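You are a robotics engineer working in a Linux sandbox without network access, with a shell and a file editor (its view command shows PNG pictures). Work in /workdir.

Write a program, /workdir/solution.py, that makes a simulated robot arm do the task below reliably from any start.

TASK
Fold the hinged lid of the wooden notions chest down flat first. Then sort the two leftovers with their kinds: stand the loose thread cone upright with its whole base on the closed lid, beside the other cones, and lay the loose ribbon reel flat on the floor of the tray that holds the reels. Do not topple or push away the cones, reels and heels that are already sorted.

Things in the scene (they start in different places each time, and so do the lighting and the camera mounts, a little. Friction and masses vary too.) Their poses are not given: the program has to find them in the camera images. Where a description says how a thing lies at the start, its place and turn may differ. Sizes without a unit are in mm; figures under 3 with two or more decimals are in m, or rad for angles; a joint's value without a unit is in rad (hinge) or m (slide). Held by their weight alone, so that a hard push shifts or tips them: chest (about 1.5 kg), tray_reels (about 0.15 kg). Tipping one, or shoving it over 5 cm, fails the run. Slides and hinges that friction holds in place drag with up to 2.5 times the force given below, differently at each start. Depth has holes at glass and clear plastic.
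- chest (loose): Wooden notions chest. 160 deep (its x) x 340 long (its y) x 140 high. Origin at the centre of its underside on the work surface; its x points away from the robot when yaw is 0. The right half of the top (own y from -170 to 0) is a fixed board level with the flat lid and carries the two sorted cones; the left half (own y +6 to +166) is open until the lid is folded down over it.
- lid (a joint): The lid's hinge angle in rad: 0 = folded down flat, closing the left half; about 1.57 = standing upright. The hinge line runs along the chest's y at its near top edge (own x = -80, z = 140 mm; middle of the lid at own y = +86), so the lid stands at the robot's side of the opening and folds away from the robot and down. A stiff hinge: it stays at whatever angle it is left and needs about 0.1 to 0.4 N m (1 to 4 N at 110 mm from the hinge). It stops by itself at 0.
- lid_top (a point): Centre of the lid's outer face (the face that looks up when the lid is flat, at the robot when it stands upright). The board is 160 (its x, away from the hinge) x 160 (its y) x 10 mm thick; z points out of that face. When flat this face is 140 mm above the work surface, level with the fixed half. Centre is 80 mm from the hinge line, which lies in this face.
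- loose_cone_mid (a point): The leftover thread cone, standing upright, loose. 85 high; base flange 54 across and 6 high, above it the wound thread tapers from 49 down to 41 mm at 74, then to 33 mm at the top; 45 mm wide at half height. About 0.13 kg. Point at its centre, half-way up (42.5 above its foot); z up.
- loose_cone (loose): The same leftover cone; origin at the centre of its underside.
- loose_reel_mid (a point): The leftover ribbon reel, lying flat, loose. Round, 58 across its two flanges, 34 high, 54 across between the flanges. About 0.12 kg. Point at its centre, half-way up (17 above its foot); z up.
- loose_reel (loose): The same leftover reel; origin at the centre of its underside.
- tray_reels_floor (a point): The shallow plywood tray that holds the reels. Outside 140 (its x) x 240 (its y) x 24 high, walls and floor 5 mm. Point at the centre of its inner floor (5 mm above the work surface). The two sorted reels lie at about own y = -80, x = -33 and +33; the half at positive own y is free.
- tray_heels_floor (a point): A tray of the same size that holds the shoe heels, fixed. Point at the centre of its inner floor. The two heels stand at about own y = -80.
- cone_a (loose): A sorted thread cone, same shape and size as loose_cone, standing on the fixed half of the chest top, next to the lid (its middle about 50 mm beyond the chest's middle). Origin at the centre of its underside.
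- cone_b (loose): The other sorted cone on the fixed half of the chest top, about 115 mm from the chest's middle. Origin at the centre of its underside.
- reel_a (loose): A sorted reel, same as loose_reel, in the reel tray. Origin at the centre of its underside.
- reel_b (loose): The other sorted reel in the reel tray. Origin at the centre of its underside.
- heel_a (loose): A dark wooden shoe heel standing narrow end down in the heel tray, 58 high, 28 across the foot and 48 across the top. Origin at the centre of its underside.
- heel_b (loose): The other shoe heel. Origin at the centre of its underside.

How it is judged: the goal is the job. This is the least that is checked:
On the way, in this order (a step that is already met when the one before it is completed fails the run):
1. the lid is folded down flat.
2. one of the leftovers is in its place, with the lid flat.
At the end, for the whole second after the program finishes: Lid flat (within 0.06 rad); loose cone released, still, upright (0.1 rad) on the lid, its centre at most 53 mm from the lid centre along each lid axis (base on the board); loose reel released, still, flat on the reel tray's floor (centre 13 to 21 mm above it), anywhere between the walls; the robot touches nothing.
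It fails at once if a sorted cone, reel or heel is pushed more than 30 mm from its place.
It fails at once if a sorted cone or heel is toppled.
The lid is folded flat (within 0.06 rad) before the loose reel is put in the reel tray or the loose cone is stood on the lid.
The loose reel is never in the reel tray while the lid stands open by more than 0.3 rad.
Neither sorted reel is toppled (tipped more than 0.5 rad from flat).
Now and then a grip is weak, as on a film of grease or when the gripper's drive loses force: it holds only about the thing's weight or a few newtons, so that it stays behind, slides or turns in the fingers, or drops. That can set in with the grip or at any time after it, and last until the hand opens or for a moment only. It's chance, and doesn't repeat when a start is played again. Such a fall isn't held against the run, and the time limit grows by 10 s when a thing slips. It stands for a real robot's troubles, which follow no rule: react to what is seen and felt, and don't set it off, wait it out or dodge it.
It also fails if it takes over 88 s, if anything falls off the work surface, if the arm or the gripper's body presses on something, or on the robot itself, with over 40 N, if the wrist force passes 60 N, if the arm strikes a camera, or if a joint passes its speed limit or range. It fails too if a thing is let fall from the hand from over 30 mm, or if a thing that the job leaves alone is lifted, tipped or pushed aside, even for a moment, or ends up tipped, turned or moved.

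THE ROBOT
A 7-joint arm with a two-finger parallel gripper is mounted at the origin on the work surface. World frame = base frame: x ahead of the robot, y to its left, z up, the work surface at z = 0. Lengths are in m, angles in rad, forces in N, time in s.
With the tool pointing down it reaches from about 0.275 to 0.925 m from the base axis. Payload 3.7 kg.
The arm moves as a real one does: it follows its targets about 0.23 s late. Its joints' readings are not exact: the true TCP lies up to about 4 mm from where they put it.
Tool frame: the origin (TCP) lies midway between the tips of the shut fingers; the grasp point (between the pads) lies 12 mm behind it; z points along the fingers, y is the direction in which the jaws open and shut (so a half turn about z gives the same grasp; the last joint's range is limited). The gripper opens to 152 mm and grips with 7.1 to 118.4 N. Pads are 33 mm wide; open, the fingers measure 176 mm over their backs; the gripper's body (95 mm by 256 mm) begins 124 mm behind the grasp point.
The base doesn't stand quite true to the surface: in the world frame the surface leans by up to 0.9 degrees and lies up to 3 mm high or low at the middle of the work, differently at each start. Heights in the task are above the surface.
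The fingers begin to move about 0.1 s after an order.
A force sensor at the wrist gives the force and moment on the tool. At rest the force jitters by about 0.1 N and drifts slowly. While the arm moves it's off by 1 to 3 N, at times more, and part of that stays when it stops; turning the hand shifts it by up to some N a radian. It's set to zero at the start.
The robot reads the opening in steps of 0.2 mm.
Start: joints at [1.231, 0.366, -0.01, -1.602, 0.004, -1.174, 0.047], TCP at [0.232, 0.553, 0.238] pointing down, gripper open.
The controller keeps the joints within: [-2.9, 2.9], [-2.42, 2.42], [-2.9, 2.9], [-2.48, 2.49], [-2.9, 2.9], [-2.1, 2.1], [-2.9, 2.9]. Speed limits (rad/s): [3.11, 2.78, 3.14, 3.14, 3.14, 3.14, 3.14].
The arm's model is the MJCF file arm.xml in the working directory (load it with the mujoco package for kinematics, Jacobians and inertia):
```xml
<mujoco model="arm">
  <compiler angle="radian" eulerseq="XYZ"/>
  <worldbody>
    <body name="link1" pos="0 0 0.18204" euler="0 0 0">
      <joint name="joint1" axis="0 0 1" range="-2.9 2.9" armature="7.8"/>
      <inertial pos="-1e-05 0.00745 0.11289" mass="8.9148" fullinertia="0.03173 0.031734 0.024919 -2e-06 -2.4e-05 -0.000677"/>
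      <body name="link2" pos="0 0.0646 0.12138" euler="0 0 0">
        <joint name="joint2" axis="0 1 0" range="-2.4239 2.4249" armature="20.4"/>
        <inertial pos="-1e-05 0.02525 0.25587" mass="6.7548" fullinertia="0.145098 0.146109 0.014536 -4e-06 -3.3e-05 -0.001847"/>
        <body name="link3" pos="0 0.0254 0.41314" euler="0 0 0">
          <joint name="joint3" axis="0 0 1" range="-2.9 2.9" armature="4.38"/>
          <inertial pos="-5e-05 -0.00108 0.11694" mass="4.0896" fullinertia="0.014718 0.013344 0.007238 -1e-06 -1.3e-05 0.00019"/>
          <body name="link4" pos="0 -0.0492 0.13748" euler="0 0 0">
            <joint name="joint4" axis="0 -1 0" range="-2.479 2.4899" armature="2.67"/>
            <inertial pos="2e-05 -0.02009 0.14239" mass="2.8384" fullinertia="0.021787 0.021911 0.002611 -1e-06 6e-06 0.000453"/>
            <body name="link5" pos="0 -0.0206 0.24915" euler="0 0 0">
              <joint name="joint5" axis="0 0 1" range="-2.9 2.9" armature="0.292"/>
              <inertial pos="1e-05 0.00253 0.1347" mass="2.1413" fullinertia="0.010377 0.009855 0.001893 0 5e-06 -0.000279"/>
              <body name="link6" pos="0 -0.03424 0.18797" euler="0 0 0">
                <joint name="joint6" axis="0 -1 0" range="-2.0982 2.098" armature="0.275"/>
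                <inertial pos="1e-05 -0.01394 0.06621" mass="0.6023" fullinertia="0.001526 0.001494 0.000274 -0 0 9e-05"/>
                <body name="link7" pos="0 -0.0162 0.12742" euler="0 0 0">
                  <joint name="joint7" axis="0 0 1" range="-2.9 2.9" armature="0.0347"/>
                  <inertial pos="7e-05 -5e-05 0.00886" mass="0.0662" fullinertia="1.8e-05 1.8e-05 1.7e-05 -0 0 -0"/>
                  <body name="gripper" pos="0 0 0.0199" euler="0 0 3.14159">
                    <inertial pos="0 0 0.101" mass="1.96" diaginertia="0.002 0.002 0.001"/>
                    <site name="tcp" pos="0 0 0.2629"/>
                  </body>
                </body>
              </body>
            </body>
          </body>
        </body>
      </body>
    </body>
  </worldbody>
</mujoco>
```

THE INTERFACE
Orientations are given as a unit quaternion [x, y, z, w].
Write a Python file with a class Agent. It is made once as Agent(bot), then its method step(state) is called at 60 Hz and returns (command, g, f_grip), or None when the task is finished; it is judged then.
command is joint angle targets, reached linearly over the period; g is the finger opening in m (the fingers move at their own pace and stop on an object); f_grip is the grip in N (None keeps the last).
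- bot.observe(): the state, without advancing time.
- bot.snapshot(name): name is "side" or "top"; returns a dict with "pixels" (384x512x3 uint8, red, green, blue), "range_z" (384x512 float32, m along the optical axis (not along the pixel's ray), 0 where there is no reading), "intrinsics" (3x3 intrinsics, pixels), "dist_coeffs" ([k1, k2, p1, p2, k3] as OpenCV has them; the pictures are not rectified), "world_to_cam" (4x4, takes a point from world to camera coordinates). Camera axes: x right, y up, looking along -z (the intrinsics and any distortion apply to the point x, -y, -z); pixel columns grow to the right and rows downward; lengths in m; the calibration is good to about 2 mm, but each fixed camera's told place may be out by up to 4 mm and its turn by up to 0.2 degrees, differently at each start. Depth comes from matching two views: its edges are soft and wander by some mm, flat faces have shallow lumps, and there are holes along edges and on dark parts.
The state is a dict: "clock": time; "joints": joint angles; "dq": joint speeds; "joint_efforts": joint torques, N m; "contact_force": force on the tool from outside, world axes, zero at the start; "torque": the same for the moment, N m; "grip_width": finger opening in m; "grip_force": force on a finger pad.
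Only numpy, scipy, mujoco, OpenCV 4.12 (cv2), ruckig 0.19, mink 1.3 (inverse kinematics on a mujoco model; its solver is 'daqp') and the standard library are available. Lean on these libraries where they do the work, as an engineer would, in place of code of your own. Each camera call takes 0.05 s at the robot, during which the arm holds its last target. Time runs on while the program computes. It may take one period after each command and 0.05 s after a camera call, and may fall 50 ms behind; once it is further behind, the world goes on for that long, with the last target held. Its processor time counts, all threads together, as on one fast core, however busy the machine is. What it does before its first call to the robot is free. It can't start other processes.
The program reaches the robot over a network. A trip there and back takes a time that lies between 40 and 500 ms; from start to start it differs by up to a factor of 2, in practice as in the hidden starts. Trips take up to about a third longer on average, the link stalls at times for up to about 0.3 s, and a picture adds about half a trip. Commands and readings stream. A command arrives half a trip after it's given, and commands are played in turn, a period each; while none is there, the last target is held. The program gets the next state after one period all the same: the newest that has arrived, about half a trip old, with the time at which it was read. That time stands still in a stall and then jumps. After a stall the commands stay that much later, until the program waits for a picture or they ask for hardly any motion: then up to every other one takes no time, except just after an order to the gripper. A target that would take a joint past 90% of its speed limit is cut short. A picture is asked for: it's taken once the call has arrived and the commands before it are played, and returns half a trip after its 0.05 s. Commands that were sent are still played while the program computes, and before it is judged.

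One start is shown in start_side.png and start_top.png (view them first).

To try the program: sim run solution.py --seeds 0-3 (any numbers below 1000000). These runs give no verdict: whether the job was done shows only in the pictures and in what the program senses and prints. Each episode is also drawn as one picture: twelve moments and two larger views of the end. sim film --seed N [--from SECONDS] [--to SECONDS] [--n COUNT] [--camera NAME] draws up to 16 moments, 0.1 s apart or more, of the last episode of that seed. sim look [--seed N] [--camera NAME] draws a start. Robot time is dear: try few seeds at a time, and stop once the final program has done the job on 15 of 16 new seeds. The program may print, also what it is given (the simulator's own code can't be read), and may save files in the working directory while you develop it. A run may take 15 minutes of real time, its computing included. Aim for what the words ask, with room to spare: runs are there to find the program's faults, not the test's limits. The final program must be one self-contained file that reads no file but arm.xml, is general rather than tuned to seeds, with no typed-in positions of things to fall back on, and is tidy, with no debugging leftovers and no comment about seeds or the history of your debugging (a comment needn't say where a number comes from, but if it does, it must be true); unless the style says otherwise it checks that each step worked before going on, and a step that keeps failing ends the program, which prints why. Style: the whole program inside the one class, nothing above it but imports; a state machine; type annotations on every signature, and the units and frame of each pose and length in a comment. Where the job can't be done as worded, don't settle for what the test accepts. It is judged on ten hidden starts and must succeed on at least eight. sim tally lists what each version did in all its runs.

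View /workdir/start_side.png

View /workdir/start_top.png

```bash
cd /workdir; ls -la; cat arm.xml | head -5; sim --help; sim run --help; sim look --help; sim film --help; nproc; python -V
```

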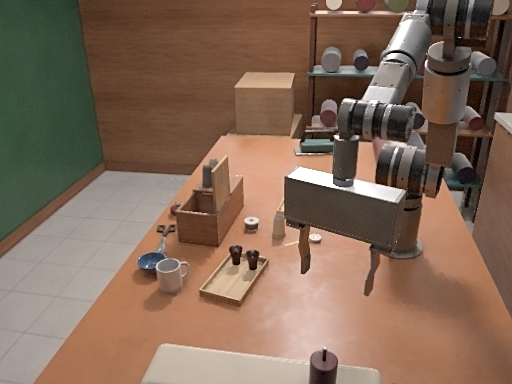

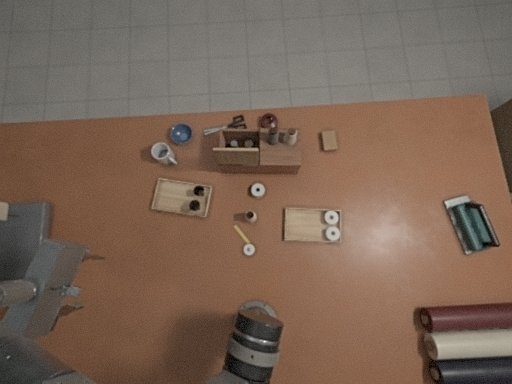

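```text
total 552
drwxr-xr-x  3 agent agent   4096 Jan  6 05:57 .
drwxr-xr-x 23 root  root    4096 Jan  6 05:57 ..
-rw-r--r--  1 agent agent   2421 Jan  1  1970 arm.xml
drwxr-xr-x  2 agent agent   4096 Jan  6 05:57 pics
-rw-r--r--  1 agent agent 269934 Jan  1  1970 start_side.png
-rw-r--r--  1 agent agent 278052 Jan  1  1970 start_top.png
<mujoco model="arm">
  <compiler angle="radian" eulerseq="XYZ"/>
  <worldbody>
    <body name="link1" pos="0 0 0.18204" euler="0 0 0">
      <joint name="joint1" axis="0 0 1" range="-2.9 2.9" armature="7.8"/>
usage: sim [-h] {run,look,film,tally} ...

positional arguments:
  {run,look,film,tally}

options:
  -h, --help            show this help message and exit
usage: sim run [-h] [--seeds SEEDS] [--film] program

positional arguments:
  program

options:
  -h, --help     show this help message and exit
  --seeds SEEDS
  --film
usage: sim look [-h] [--seed SEED] [--camera CAMERA]

options:
  -h, --help       show this help message and exit
  --seed SEED
  --camera CAMERA
usage: sim film [-h] [--seed SEED] [--from START] [--to STOP] [--n N]
                [--camera CAMERA]

options:
  -h, --help       show this help message and exit
  --seed SEED
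  --from START
  --to STOP
  --n N
  --camera CAMERA
4
Python 3.13.15
```

```bash
cd /workdir; mkdir -p data; cat > grab.py <<'E'
import numpy as np, time, os, pickle
class Agent:
    def __init__(self, bot):
        self.bot=bot
        s=bot.observe()
        print(s)
        out={'s':s}
        for n in ('top','side'):
            out[n]=[bot.snapshot(n) for _ in range(3)]
            print(bot.observe()['clock'])
        k=len(os.listdir('data'))
        pickle.dump(out,open('data/d%03d.pkl'%k,'wb'))
        print(k)
    def step(self,s): return None
E
time sim run grab.py --seeds 0-7; ls data pics; sim tally
```

```text
seed 0: ran (2.62 s)
  peaks (forces smoothed over 0.04 s; joint_speed as a share of its limit): {'wrist_N': 0.03, 'joint_speed': 0.0}
  printed:
    {'clock': 0.0, 'joints': array([ 1.2307942 ,  0.36685736, -0.00998562, -1.60256867,  0.00403107,
           -1.1737096 ,  0.04681568]), 'dq': array([-0.00232839, -0.00106499, -0.00237436,  0.00066572,  0.00122141,
            0.0029421 ,  0.00018111]), 'joint_efforts': array([-1.09903449e-01, -5.00684157e+01, -2.50308777e+00,  2.85164864e+01,
           -1.15111269e+00, -6.66210001e-02,  1.97629632e-02]), 'contact_force': array([0., 0., 0.]), 'torque': array([-0.00447118, -0.00289213, -0.00672537]), 'grip_force': 0.0, 'grip_width': 0.15248099999999998}
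    0.625
    1.2583
    3
seed 1: ran (2.6 s)
  peaks (forces smoothed over 0.04 s; joint_speed as a share of its limit): {'wrist_N': 0.03, 'joint_speed': 0.0}
  printed:
    {'clock': 0.0, 'joints': array([ 1.23082014,  0.36685773, -0.00999447, -1.60258419,  0.0040387 ,
           -1.17369433,  0.04679577]), 'dq': array([-0.00209371, -0.00014767,  0.00243151,  0.00224951,  0.0016787 ,
            0.00153516,  0.00060464]), 'joint_efforts': array([-6.58179648e-01, -6.59985573e+01, -2.62438686e+00,  2.13434123e+01,
           -1.17756519e+00, -1.81996705e-04,  1.93039218e-02]), 'contact_force': array([0., 0., 0.]), 'torque': array([ 0.00663666, -0.01518437,  0.00449245]), 'grip_force': 0.0, 'grip_width': 0.15248099999999998}
    0.5917
    1.25
    2
seed 2: ran (2.43 s)
  peaks (forces smoothed over 0.04 s; joint_speed as a share of its limit): {'wrist_N': 0.03, 'joint_speed': 0.0}
  printed:
    {'clock': 0.0, 'joints': array([ 1.2308141 ,  0.36686894, -0.00999448, -1.60256828,  0.0040216 ,
           -1.17367247,  0.04680252]), 'dq': array([ 0.00157469,  0.00084989,  0.00128655, -0.00167522,  0.0014405 ,
            0.00093621,  0.00014061]), 'joint_efforts': array([ 2.20204293e-02, -6.72186429e+01, -2.49115993e+00,  2.11010088e+01,
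           -1.13416910e+00, -8.72421847e-02, -3.45393861e-03]), 'contact_force': array([0., 0., 0.]), 'torque': array([ 0.00167142,  0.0087199 , -0.00474919]), 'grip_force': 0.0, 'grip_width': 0.15248099999999998}
    0.5667
    1.1
    0
seed 3: ran (2.51 s)
  peaks (forces smoothed over 0.04 s; joint_speed as a share of its limit): {'wrist_N': 0.06, 'joint_speed': 0.0}
  printed:
    {'clock': 0.0, 'joints': array([ 1.23078556,  0.36686588, -0.01001839, -1.60257044,  0.0040387 ,
           -1.17368713,  0.04680561]), 'dq': array([ 2.23514175e-04,  1.30735182e-03, -4.61117024e-04, -1.16609429e-03,
            4.35639233e-04, -1.46420704e-03, -7.21910676e-05]), 'joint_efforts': array([ 7.06180111e-01, -5.01262903e+01, -2.12894645e+00,  2.11031853e+01,
           -1.07143634e+00, -6.68908802e-02,  2.39597011e-02]), 'contact_force': array([0., 0., 0.]), 'torque': array([-0.00441698, -0.00614041, -0.00938975]), 'grip_force': 0.0, 'grip_width': 0.15248099999999998}
    0.5583
    1.15
    1
seed 4: ran (2.39 s)
  peaks (forces smoothed over 0.04 s; joint_speed as a share of its limit): {'wrist_N': 0.04, 'joint_speed': 0.0}
  printed:
    {'clock': 0.0, 'joints': array([ 1.23081687,  0.36685782, -0.00999511, -1.60256815,  0.00403906,
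           -1.17370073,  0.04678379]), 'dq': array([-0.00069074, -0.00110328, -0.00127845,  0.00024147,  0.00104242,
           -0.00010154, -0.00033718]), 'joint_efforts': array([-4.59135766e-01, -6.59976233e+01, -2.54882533e+00,  2.13290291e+01,
           -1.18211286e+00,  2.36636345e-02, -8.65702612e-03]), 'contact_force': array([0., 0., 0.]), 'torque': array([ 0.01744068, -0.01252662,  0.0187293 ]), 'grip_force': 0.0, 'grip_width': 0.15248099999999998}
    0.4833
    1.0333
    4
seed 5: ran (2.75 s)
  peaks (forces smoothed over 0.04 s; joint_speed as a share of its limit): {'wrist_N': 0.04, 'joint_speed': 0.0}
  printed:
    {'clock': 0.0, 'joints': array([ 1.23080975,  0.36685925, -0.00999633, -1.60258418,  0.00403851,
           -1.17369792,  0.04678073]), 'dq': array([-0.00140451, -0.00203393,  0.00084985,  0.00015741,  0.00103928,
           -0.00359967, -0.00150004]), 'joint_efforts': array([-1.25525296e-01, -5.03403963e+01, -2.56617965e+00,  2.84078314e+01,
           -1.16464770e+00, -9.93953839e-02,  2.84307762e-02]), 'contact_force': array([0., 0., 0.]), 'torque': array([-0.00147394,  0.00394527,  0.0063243 ]), 'grip_force': 0.0, 'grip_width': 0.15248099999999998}
    0.725
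    1.3833
    6
seed 6: ran (2.96 s)
  peaks (forces smoothed over 0.04 s; joint_speed as a share of its limit): {'wrist_N': 0.04, 'joint_speed': 0.0}
  printed:
    {'clock': 0.0, 'joints': array([ 1.23080712,  0.36684862, -0.00999344, -1.60257882,  0.00402378,
           -1.17368488,  0.0467985 ]), 'dq': array([ 2.13767794e-05, -1.21205157e-03, -9.80939991e-04,  7.40999310e-04,
            3.69105190e-04, -4.03653640e-04, -1.13843146e-04]), 'joint_efforts': array([-5.70981438e-01, -4.95218955e+01, -2.64478921e+00,  2.86797888e+01,
           -1.21031682e+00, -1.54816468e-02,  4.42720692e-03]), 'contact_force': array([0., 0., 0.]), 'torque': array([0.00767292, 0.00279226, 0.00355875]), 'grip_force': 0.0, 'grip_width': 0.15248099999999998}
    0.6667
    1.5917
    5
seed 7: ran (2.84 s)
  peaks (forces smoothed over 0.04 s; joint_speed as a share of its limit): {'wrist_N': 0.03, 'joint_speed': 0.0}
  printed:
    {'clock': 0.0, 'joints': array([ 1.23078718,  0.36687138, -0.01000524, -1.60258751,  0.00403267,
           -1.17369325,  0.04679743]), 'dq': array([ 1.99580819e-05,  2.94455662e-04,  2.17198668e-03, -9.22064277e-04,
            7.28345006e-04,  6.60538039e-04, -6.90511743e-04]), 'joint_efforts': array([ 2.78939059e-01, -5.04346123e+01, -2.43456517e+00,  2.10805350e+01,
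           -1.12805760e+00, -1.20593292e-01,  2.14468938e-02]), 'contact_force': array([0., 0., 0.]), 'torque': array([-0.00936613,  0.00627236,  0.01699221]), 'grip_force': 0.0, 'grip_width': 0.15248099999999998}
    0.6917
    1.475
    7
8 run
data:
d000.pkl
d001.pkl
d002.pkl
d003.pkl
d004.pkl
d005.pkl
d006.pkl
d007.pkl

pics:
version 1, grab.py: 8 runs, on seeds 0-7; peak wrist force 0 N, highest fall 0 mm, largest shift of a thing to be left alone 0 mm
The program as it stands hasn't run.

real	0m30.903s
user	0m0.051s
sys	0m0.019s
```

```bash
cd /workdir; cat > v.py <<'E'
import pickle,numpy as np,cv2
np.set_printoptions(precision=4,suppress=True)
T=[];S=[]
for k in range(8):
    d=pickle.load(open('data/d%03d.pkl'%k,'rb'))
    if k<2:
        for n in('top','side'):
            s=d[n][0];print(s['intrinsics'],s['dist_coeffs'],np.linalg.inv(s['world_to_cam']),sep='\n')
    T.append(cv2.resize(d['top'][0]['pixels'][80:290,110:400,::-1],None,fx=2.5,fy=2.5,interpolation=cv2.INTER_CUBIC))
    S.append(cv2.resize(d['side'][0]['pixels'][120:330,110:400,::-1],None,fx=2.5,fy=2.5,interpolation=cv2.INTER_CUBIC))
for n,X in(('t',T),('s',S)):
  for j in range(2):
    cv2.imwrite(f'{n}{j}.png',np.vstack([np.hstack(X[4*j:4*j+2]),np.hstack(X[4*j+2:4*j+4])]))
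E
python v.py; python -c "import matplotlib" 
```

View /workdir/t0.png

View /workdir/t1.png

View /workdir/s0.png

View /workdir/s1.png

```text
[[294.0714   0.     257.5124]
 [  0.     294.0714 191.5631]
 [  0.       0.       1.    ]]
[0.0251 0.     0.     0.     0.    ]
[[ 0.1358  0.9653 -0.2231  0.2662]
 [-0.9907  0.1301 -0.0403 -0.0694]
 [-0.0098  0.2265  0.974   1.2537]
 [ 0.      0.      0.      1.    ]]
[[440.5595   0.     257.6356]
 [  0.     440.5595 191.7541]
 [  0.       0.       1.    ]]
[-0.0683  0.      0.      0.      0.    ]
[[-0.9819  0.0942 -0.1641  0.2549]
 [-0.1888 -0.4302  0.8828  1.4182]
 [ 0.0126  0.8978  0.4402  0.891 ]
 [ 0.      0.      0.      1.    ]]
[[294.0714   0.     257.5124]
 [  0.     294.0714 191.5631]
 [  0.       0.       1.    ]]
[0.0251 0.     0.     0.     0.    ]
[[ 0.0147  0.9808 -0.1942  0.2796]
 [-0.9999  0.0127 -0.0115 -0.0655]
 [-0.0088  0.1944  0.9809  1.2825]
 [ 0.      0.      0.      1.    ]]
[[440.5595   0.     257.6356]
 [  0.     440.5595 191.7541]
 [  0.       0.       1.    ]]
[-0.0683  0.      0.      0.      0.    ]
[[-0.9849  0.0736 -0.1565  0.261 ]
 [-0.1729 -0.438   0.8822  1.4249]
 [-0.0037  0.896   0.4441  0.8657]
 [ 0.      0.      0.      1.    ]]
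Traceback (most recent call last):
  File "<string>", line 1, in <module>
    import matplotlib
ModuleNotFoundError: No module named 'matplotlib'
```

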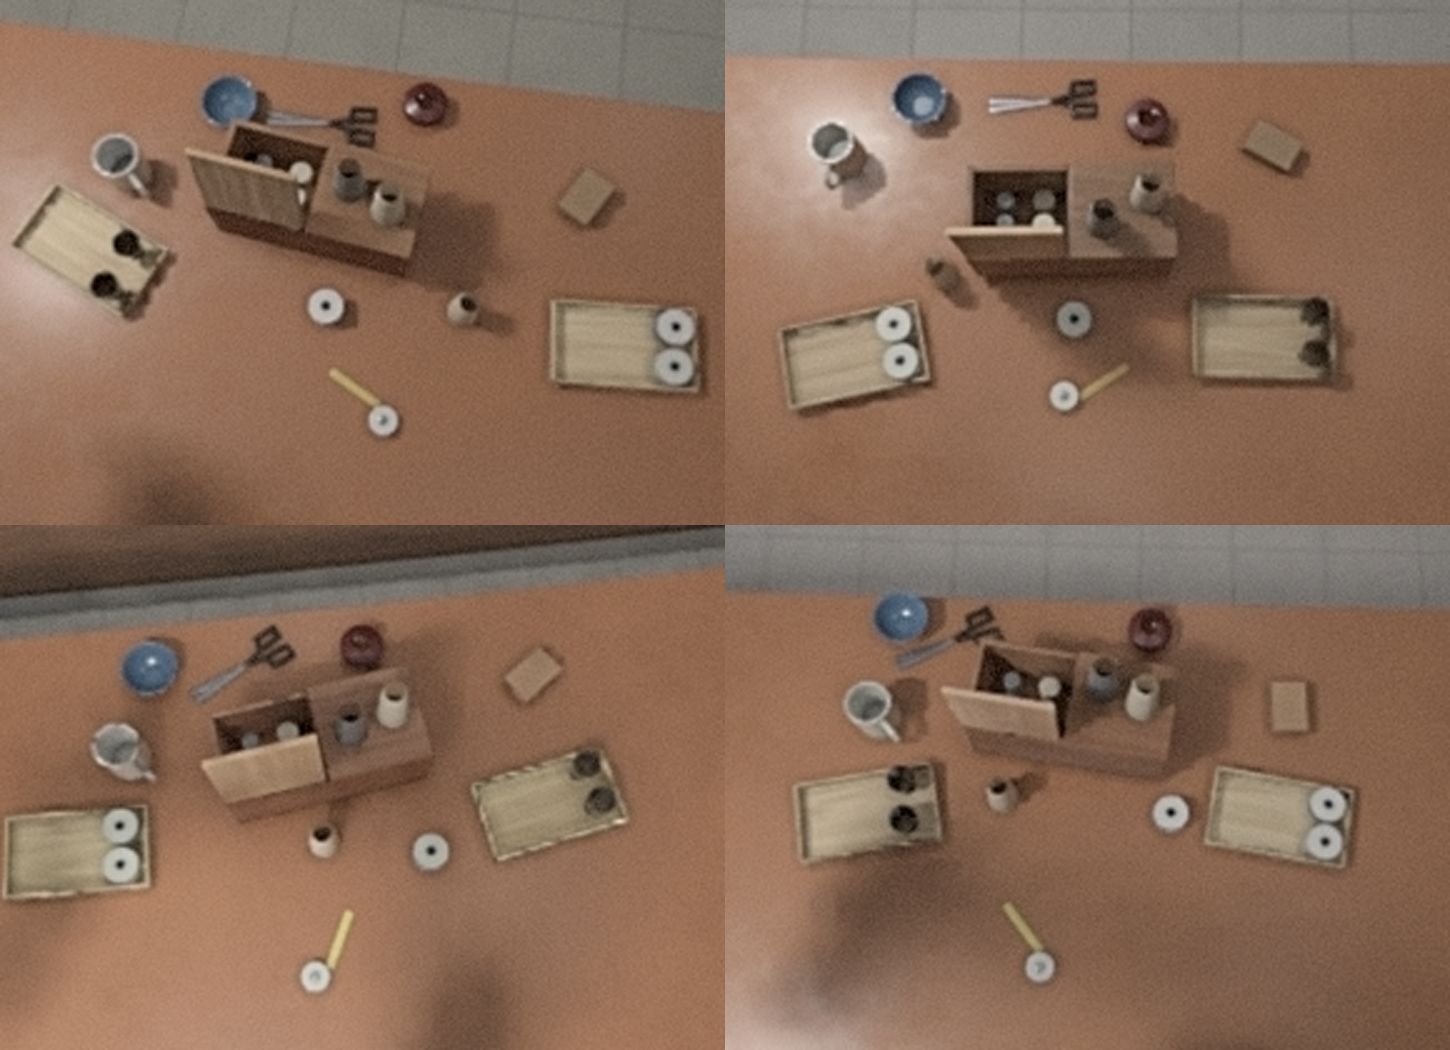

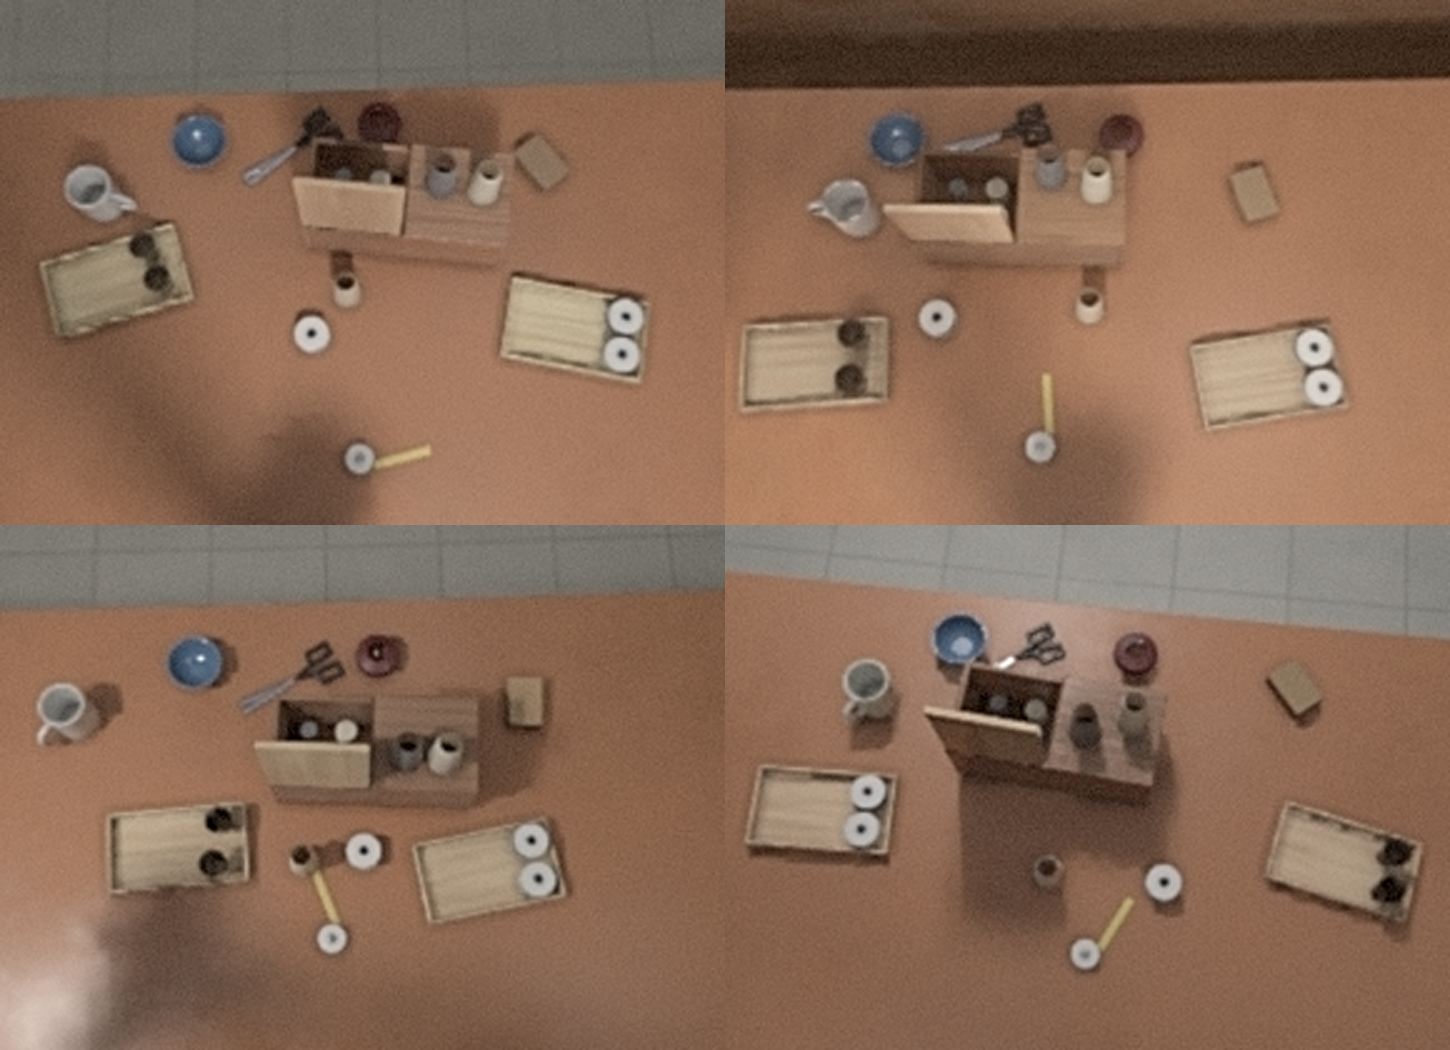

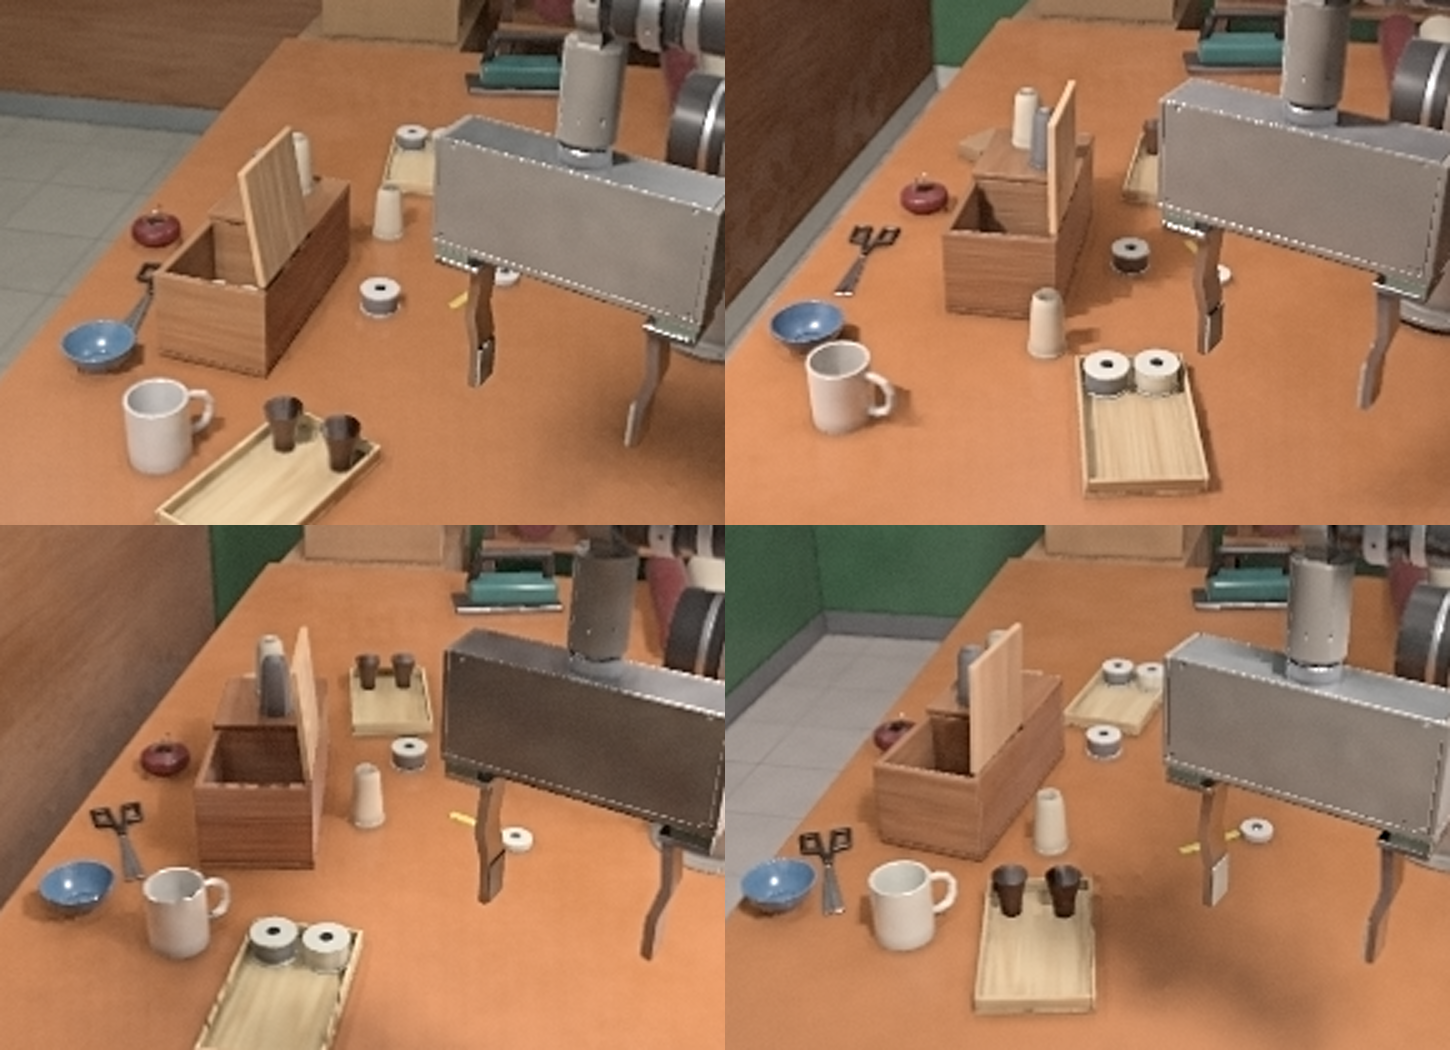

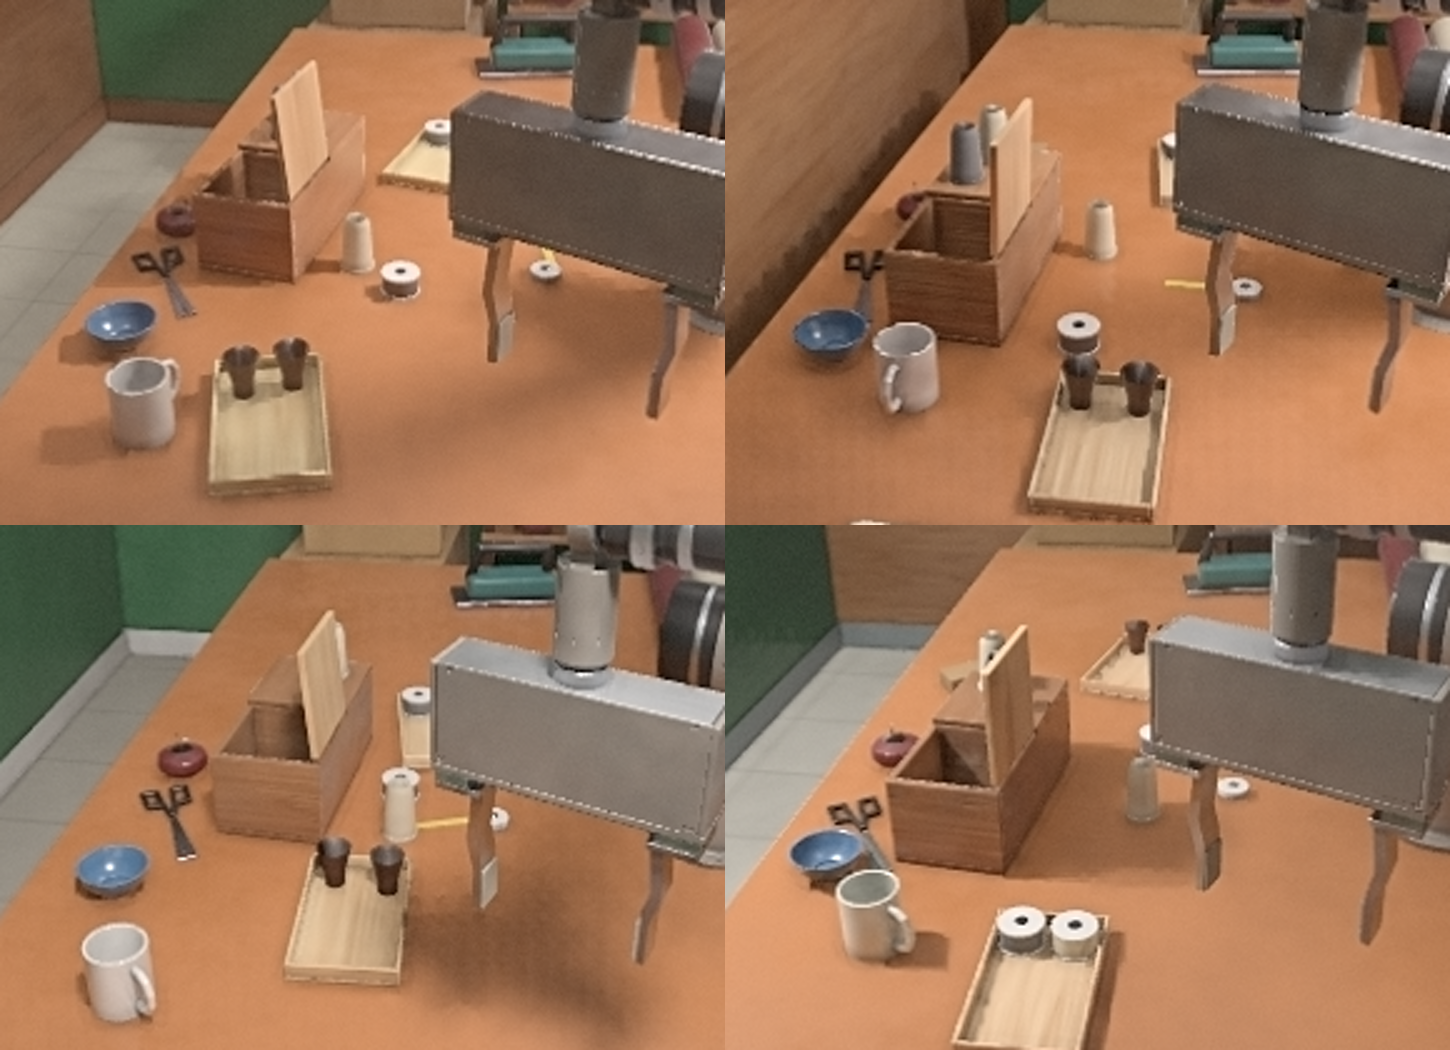

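```bash
cd /workdir; cat > u.py <<'E'
import pickle,numpy as np,cv2
np.set_printoptions(precision=4,suppress=True,linewidth=200)
def load(k): return pickle.load(open('data/d%03d.pkl'%k,'rb'))
def cloud(ss):
    s=ss[0]
    Z=np.stack([x['range_z'] for x in ss]); n=(Z>0).sum(0); z=Z.sum(0)/np.maximum(n,1)
    u,v=np.meshgrid(np.arange(512.),np.arange(384.))
    r=cv2.undistortPoints(np.stack([u,v],-1).reshape(-1,1,2),s['intrinsics'],np.array(s['dist_coeffs'])).reshape(384,512,2)
    p=np.stack([r[...,0]*z,-r[...,1]*z,-z],-1)
    T=np.linalg.inv(s['world_to_cam'])
    P=p@T[:3,:3].T+T[:3,3]
    return P,n>0
def plane(P,ok):
    m=ok&(abs(P[...,2])<.03)&(P[...,0]>.2)&(P[...,0]<.8)&(abs(P[...,1])<.55)
    q=P[m];A=np.c_[q[:,:2],np.ones(len(q))];w=np.ones(len(q),bool)
    for t in(.015,.008,.005,.004,.004):
        c=np.linalg.lstsq(A[w],q[w,2],rcond=None)[0];r=q[:,2]-A@c;w=abs(r)<t
    return c,r[w].std()
E
cat > v2.py <<'E'
from u import *
ims=[]
for k in range(8):
    d=load(k)
    for n in('top','side'):
        P,ok=cloud(d[n][:1]);c,sd=plane(P,ok);P3,ok3=cloud(d[n]);c3,sd3=plane(P3,ok3)
        a,b=d[n][0]['range_z'],d[n][1]['range_z'];m=(a>0)&(b>0)&(a<1.6)
        print(k,n,c,c@[.55,0,1],sd,sd3,np.median(abs(a-b)[m]))
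        if k in(0,6):
            h=P[...,2]-P[...,:2]@c[:2]-c[2]
            im=cv2.applyColorMap(np.uint8(np.clip((h+.01)/.11,0,1)*255),cv2.COLORMAP_TURBO);im[~ok]=0
            im=im[80:290,110:400] if n=='top' else im[120:330,110:400]
            ims.append(cv2.resize(im,None,fx=3,fy=3,interpolation=cv2.INTER_NEAREST))
cv2.imwrite('h.png',np.vstack([np.hstack(ims[:2]),np.hstack(ims[2:])]))
E
python v2.py
```

View /workdir/h.png

```text
0 top [ 0.0016  0.0111 -0.0007] 0.0001998259951323031 0.002060215623383684 0.0017767357780628695 0.002412796
0 side [ 0.0088  0.0108 -0.0044] 0.0004806817789046961 0.0020872090764677766 0.0019817643090096096 0.0026453435
1 top [ 0.0111  0.0006 -0.0097] -0.0035844939996546588 0.0020951018019119048 0.0018293173856627713 0.002514422
1 side [ 0.0133 -0.     -0.0097] -0.0023920105987879185 0.002046745222042123 0.0018693631768638766 0.0025280714
2 top [-0.0113  0.0024  0.0017] -0.004495875162902249 0.0020592890338850933 0.0017742951286198825 0.0025639534
2 side [-0.0107 -0.0036  0.0014] -0.004462006784435736 0.00209518243914174 0.0019735258857641637 0.0026064515
3 top [-0.0014  0.0075  0.0079] 0.007181340386123001 0.0020615968674309 0.001793000169816129 0.002432555
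3 side [-0.0021  0.0068 -0.0001] -0.0013183859572088977 0.0020670059928538554 0.001911831536879602 0.0026668906
4 top [-0.009  -0.002   0.0021] -0.0028415602239459463 0.002066842503615245 0.0018087591895599897 0.0025134087
4 side [-0.0072 -0.0036  0.0038] -0.0001144827691975589 0.0020991198700595496 0.0019678179636604815 0.0025310516
5 top [-0.0099  0.0011  0.0106] 0.005121129474421017 0.0020590851926289987 0.0017897005667562586 0.0025532842
5 side [-0.0126 -0.0007  0.0142] 0.007331424914153887 0.0020840943688812835 0.0019379090471151636 0.0027098656
6 top [-0.0011  0.013  -0.0043] -0.004897873529352987 0.002083561929175472 0.0018255321349410812 0.0025225878
6 side [ 0.0028  0.0104 -0.0016] -1.6277146623410116e-05 0.002032177756204213 0.00184103659172165 0.0026144981
7 top [0.0095 0.0115 0.0028] 0.008011973677403817 0.0020664726186916454 0.001768899038082033 0.0024130344
7 side [ 0.0088  0.009  -0.0007] 0.004082726178547236 0.0020879115146623505 0.0019251077611620695 0.002583027
```

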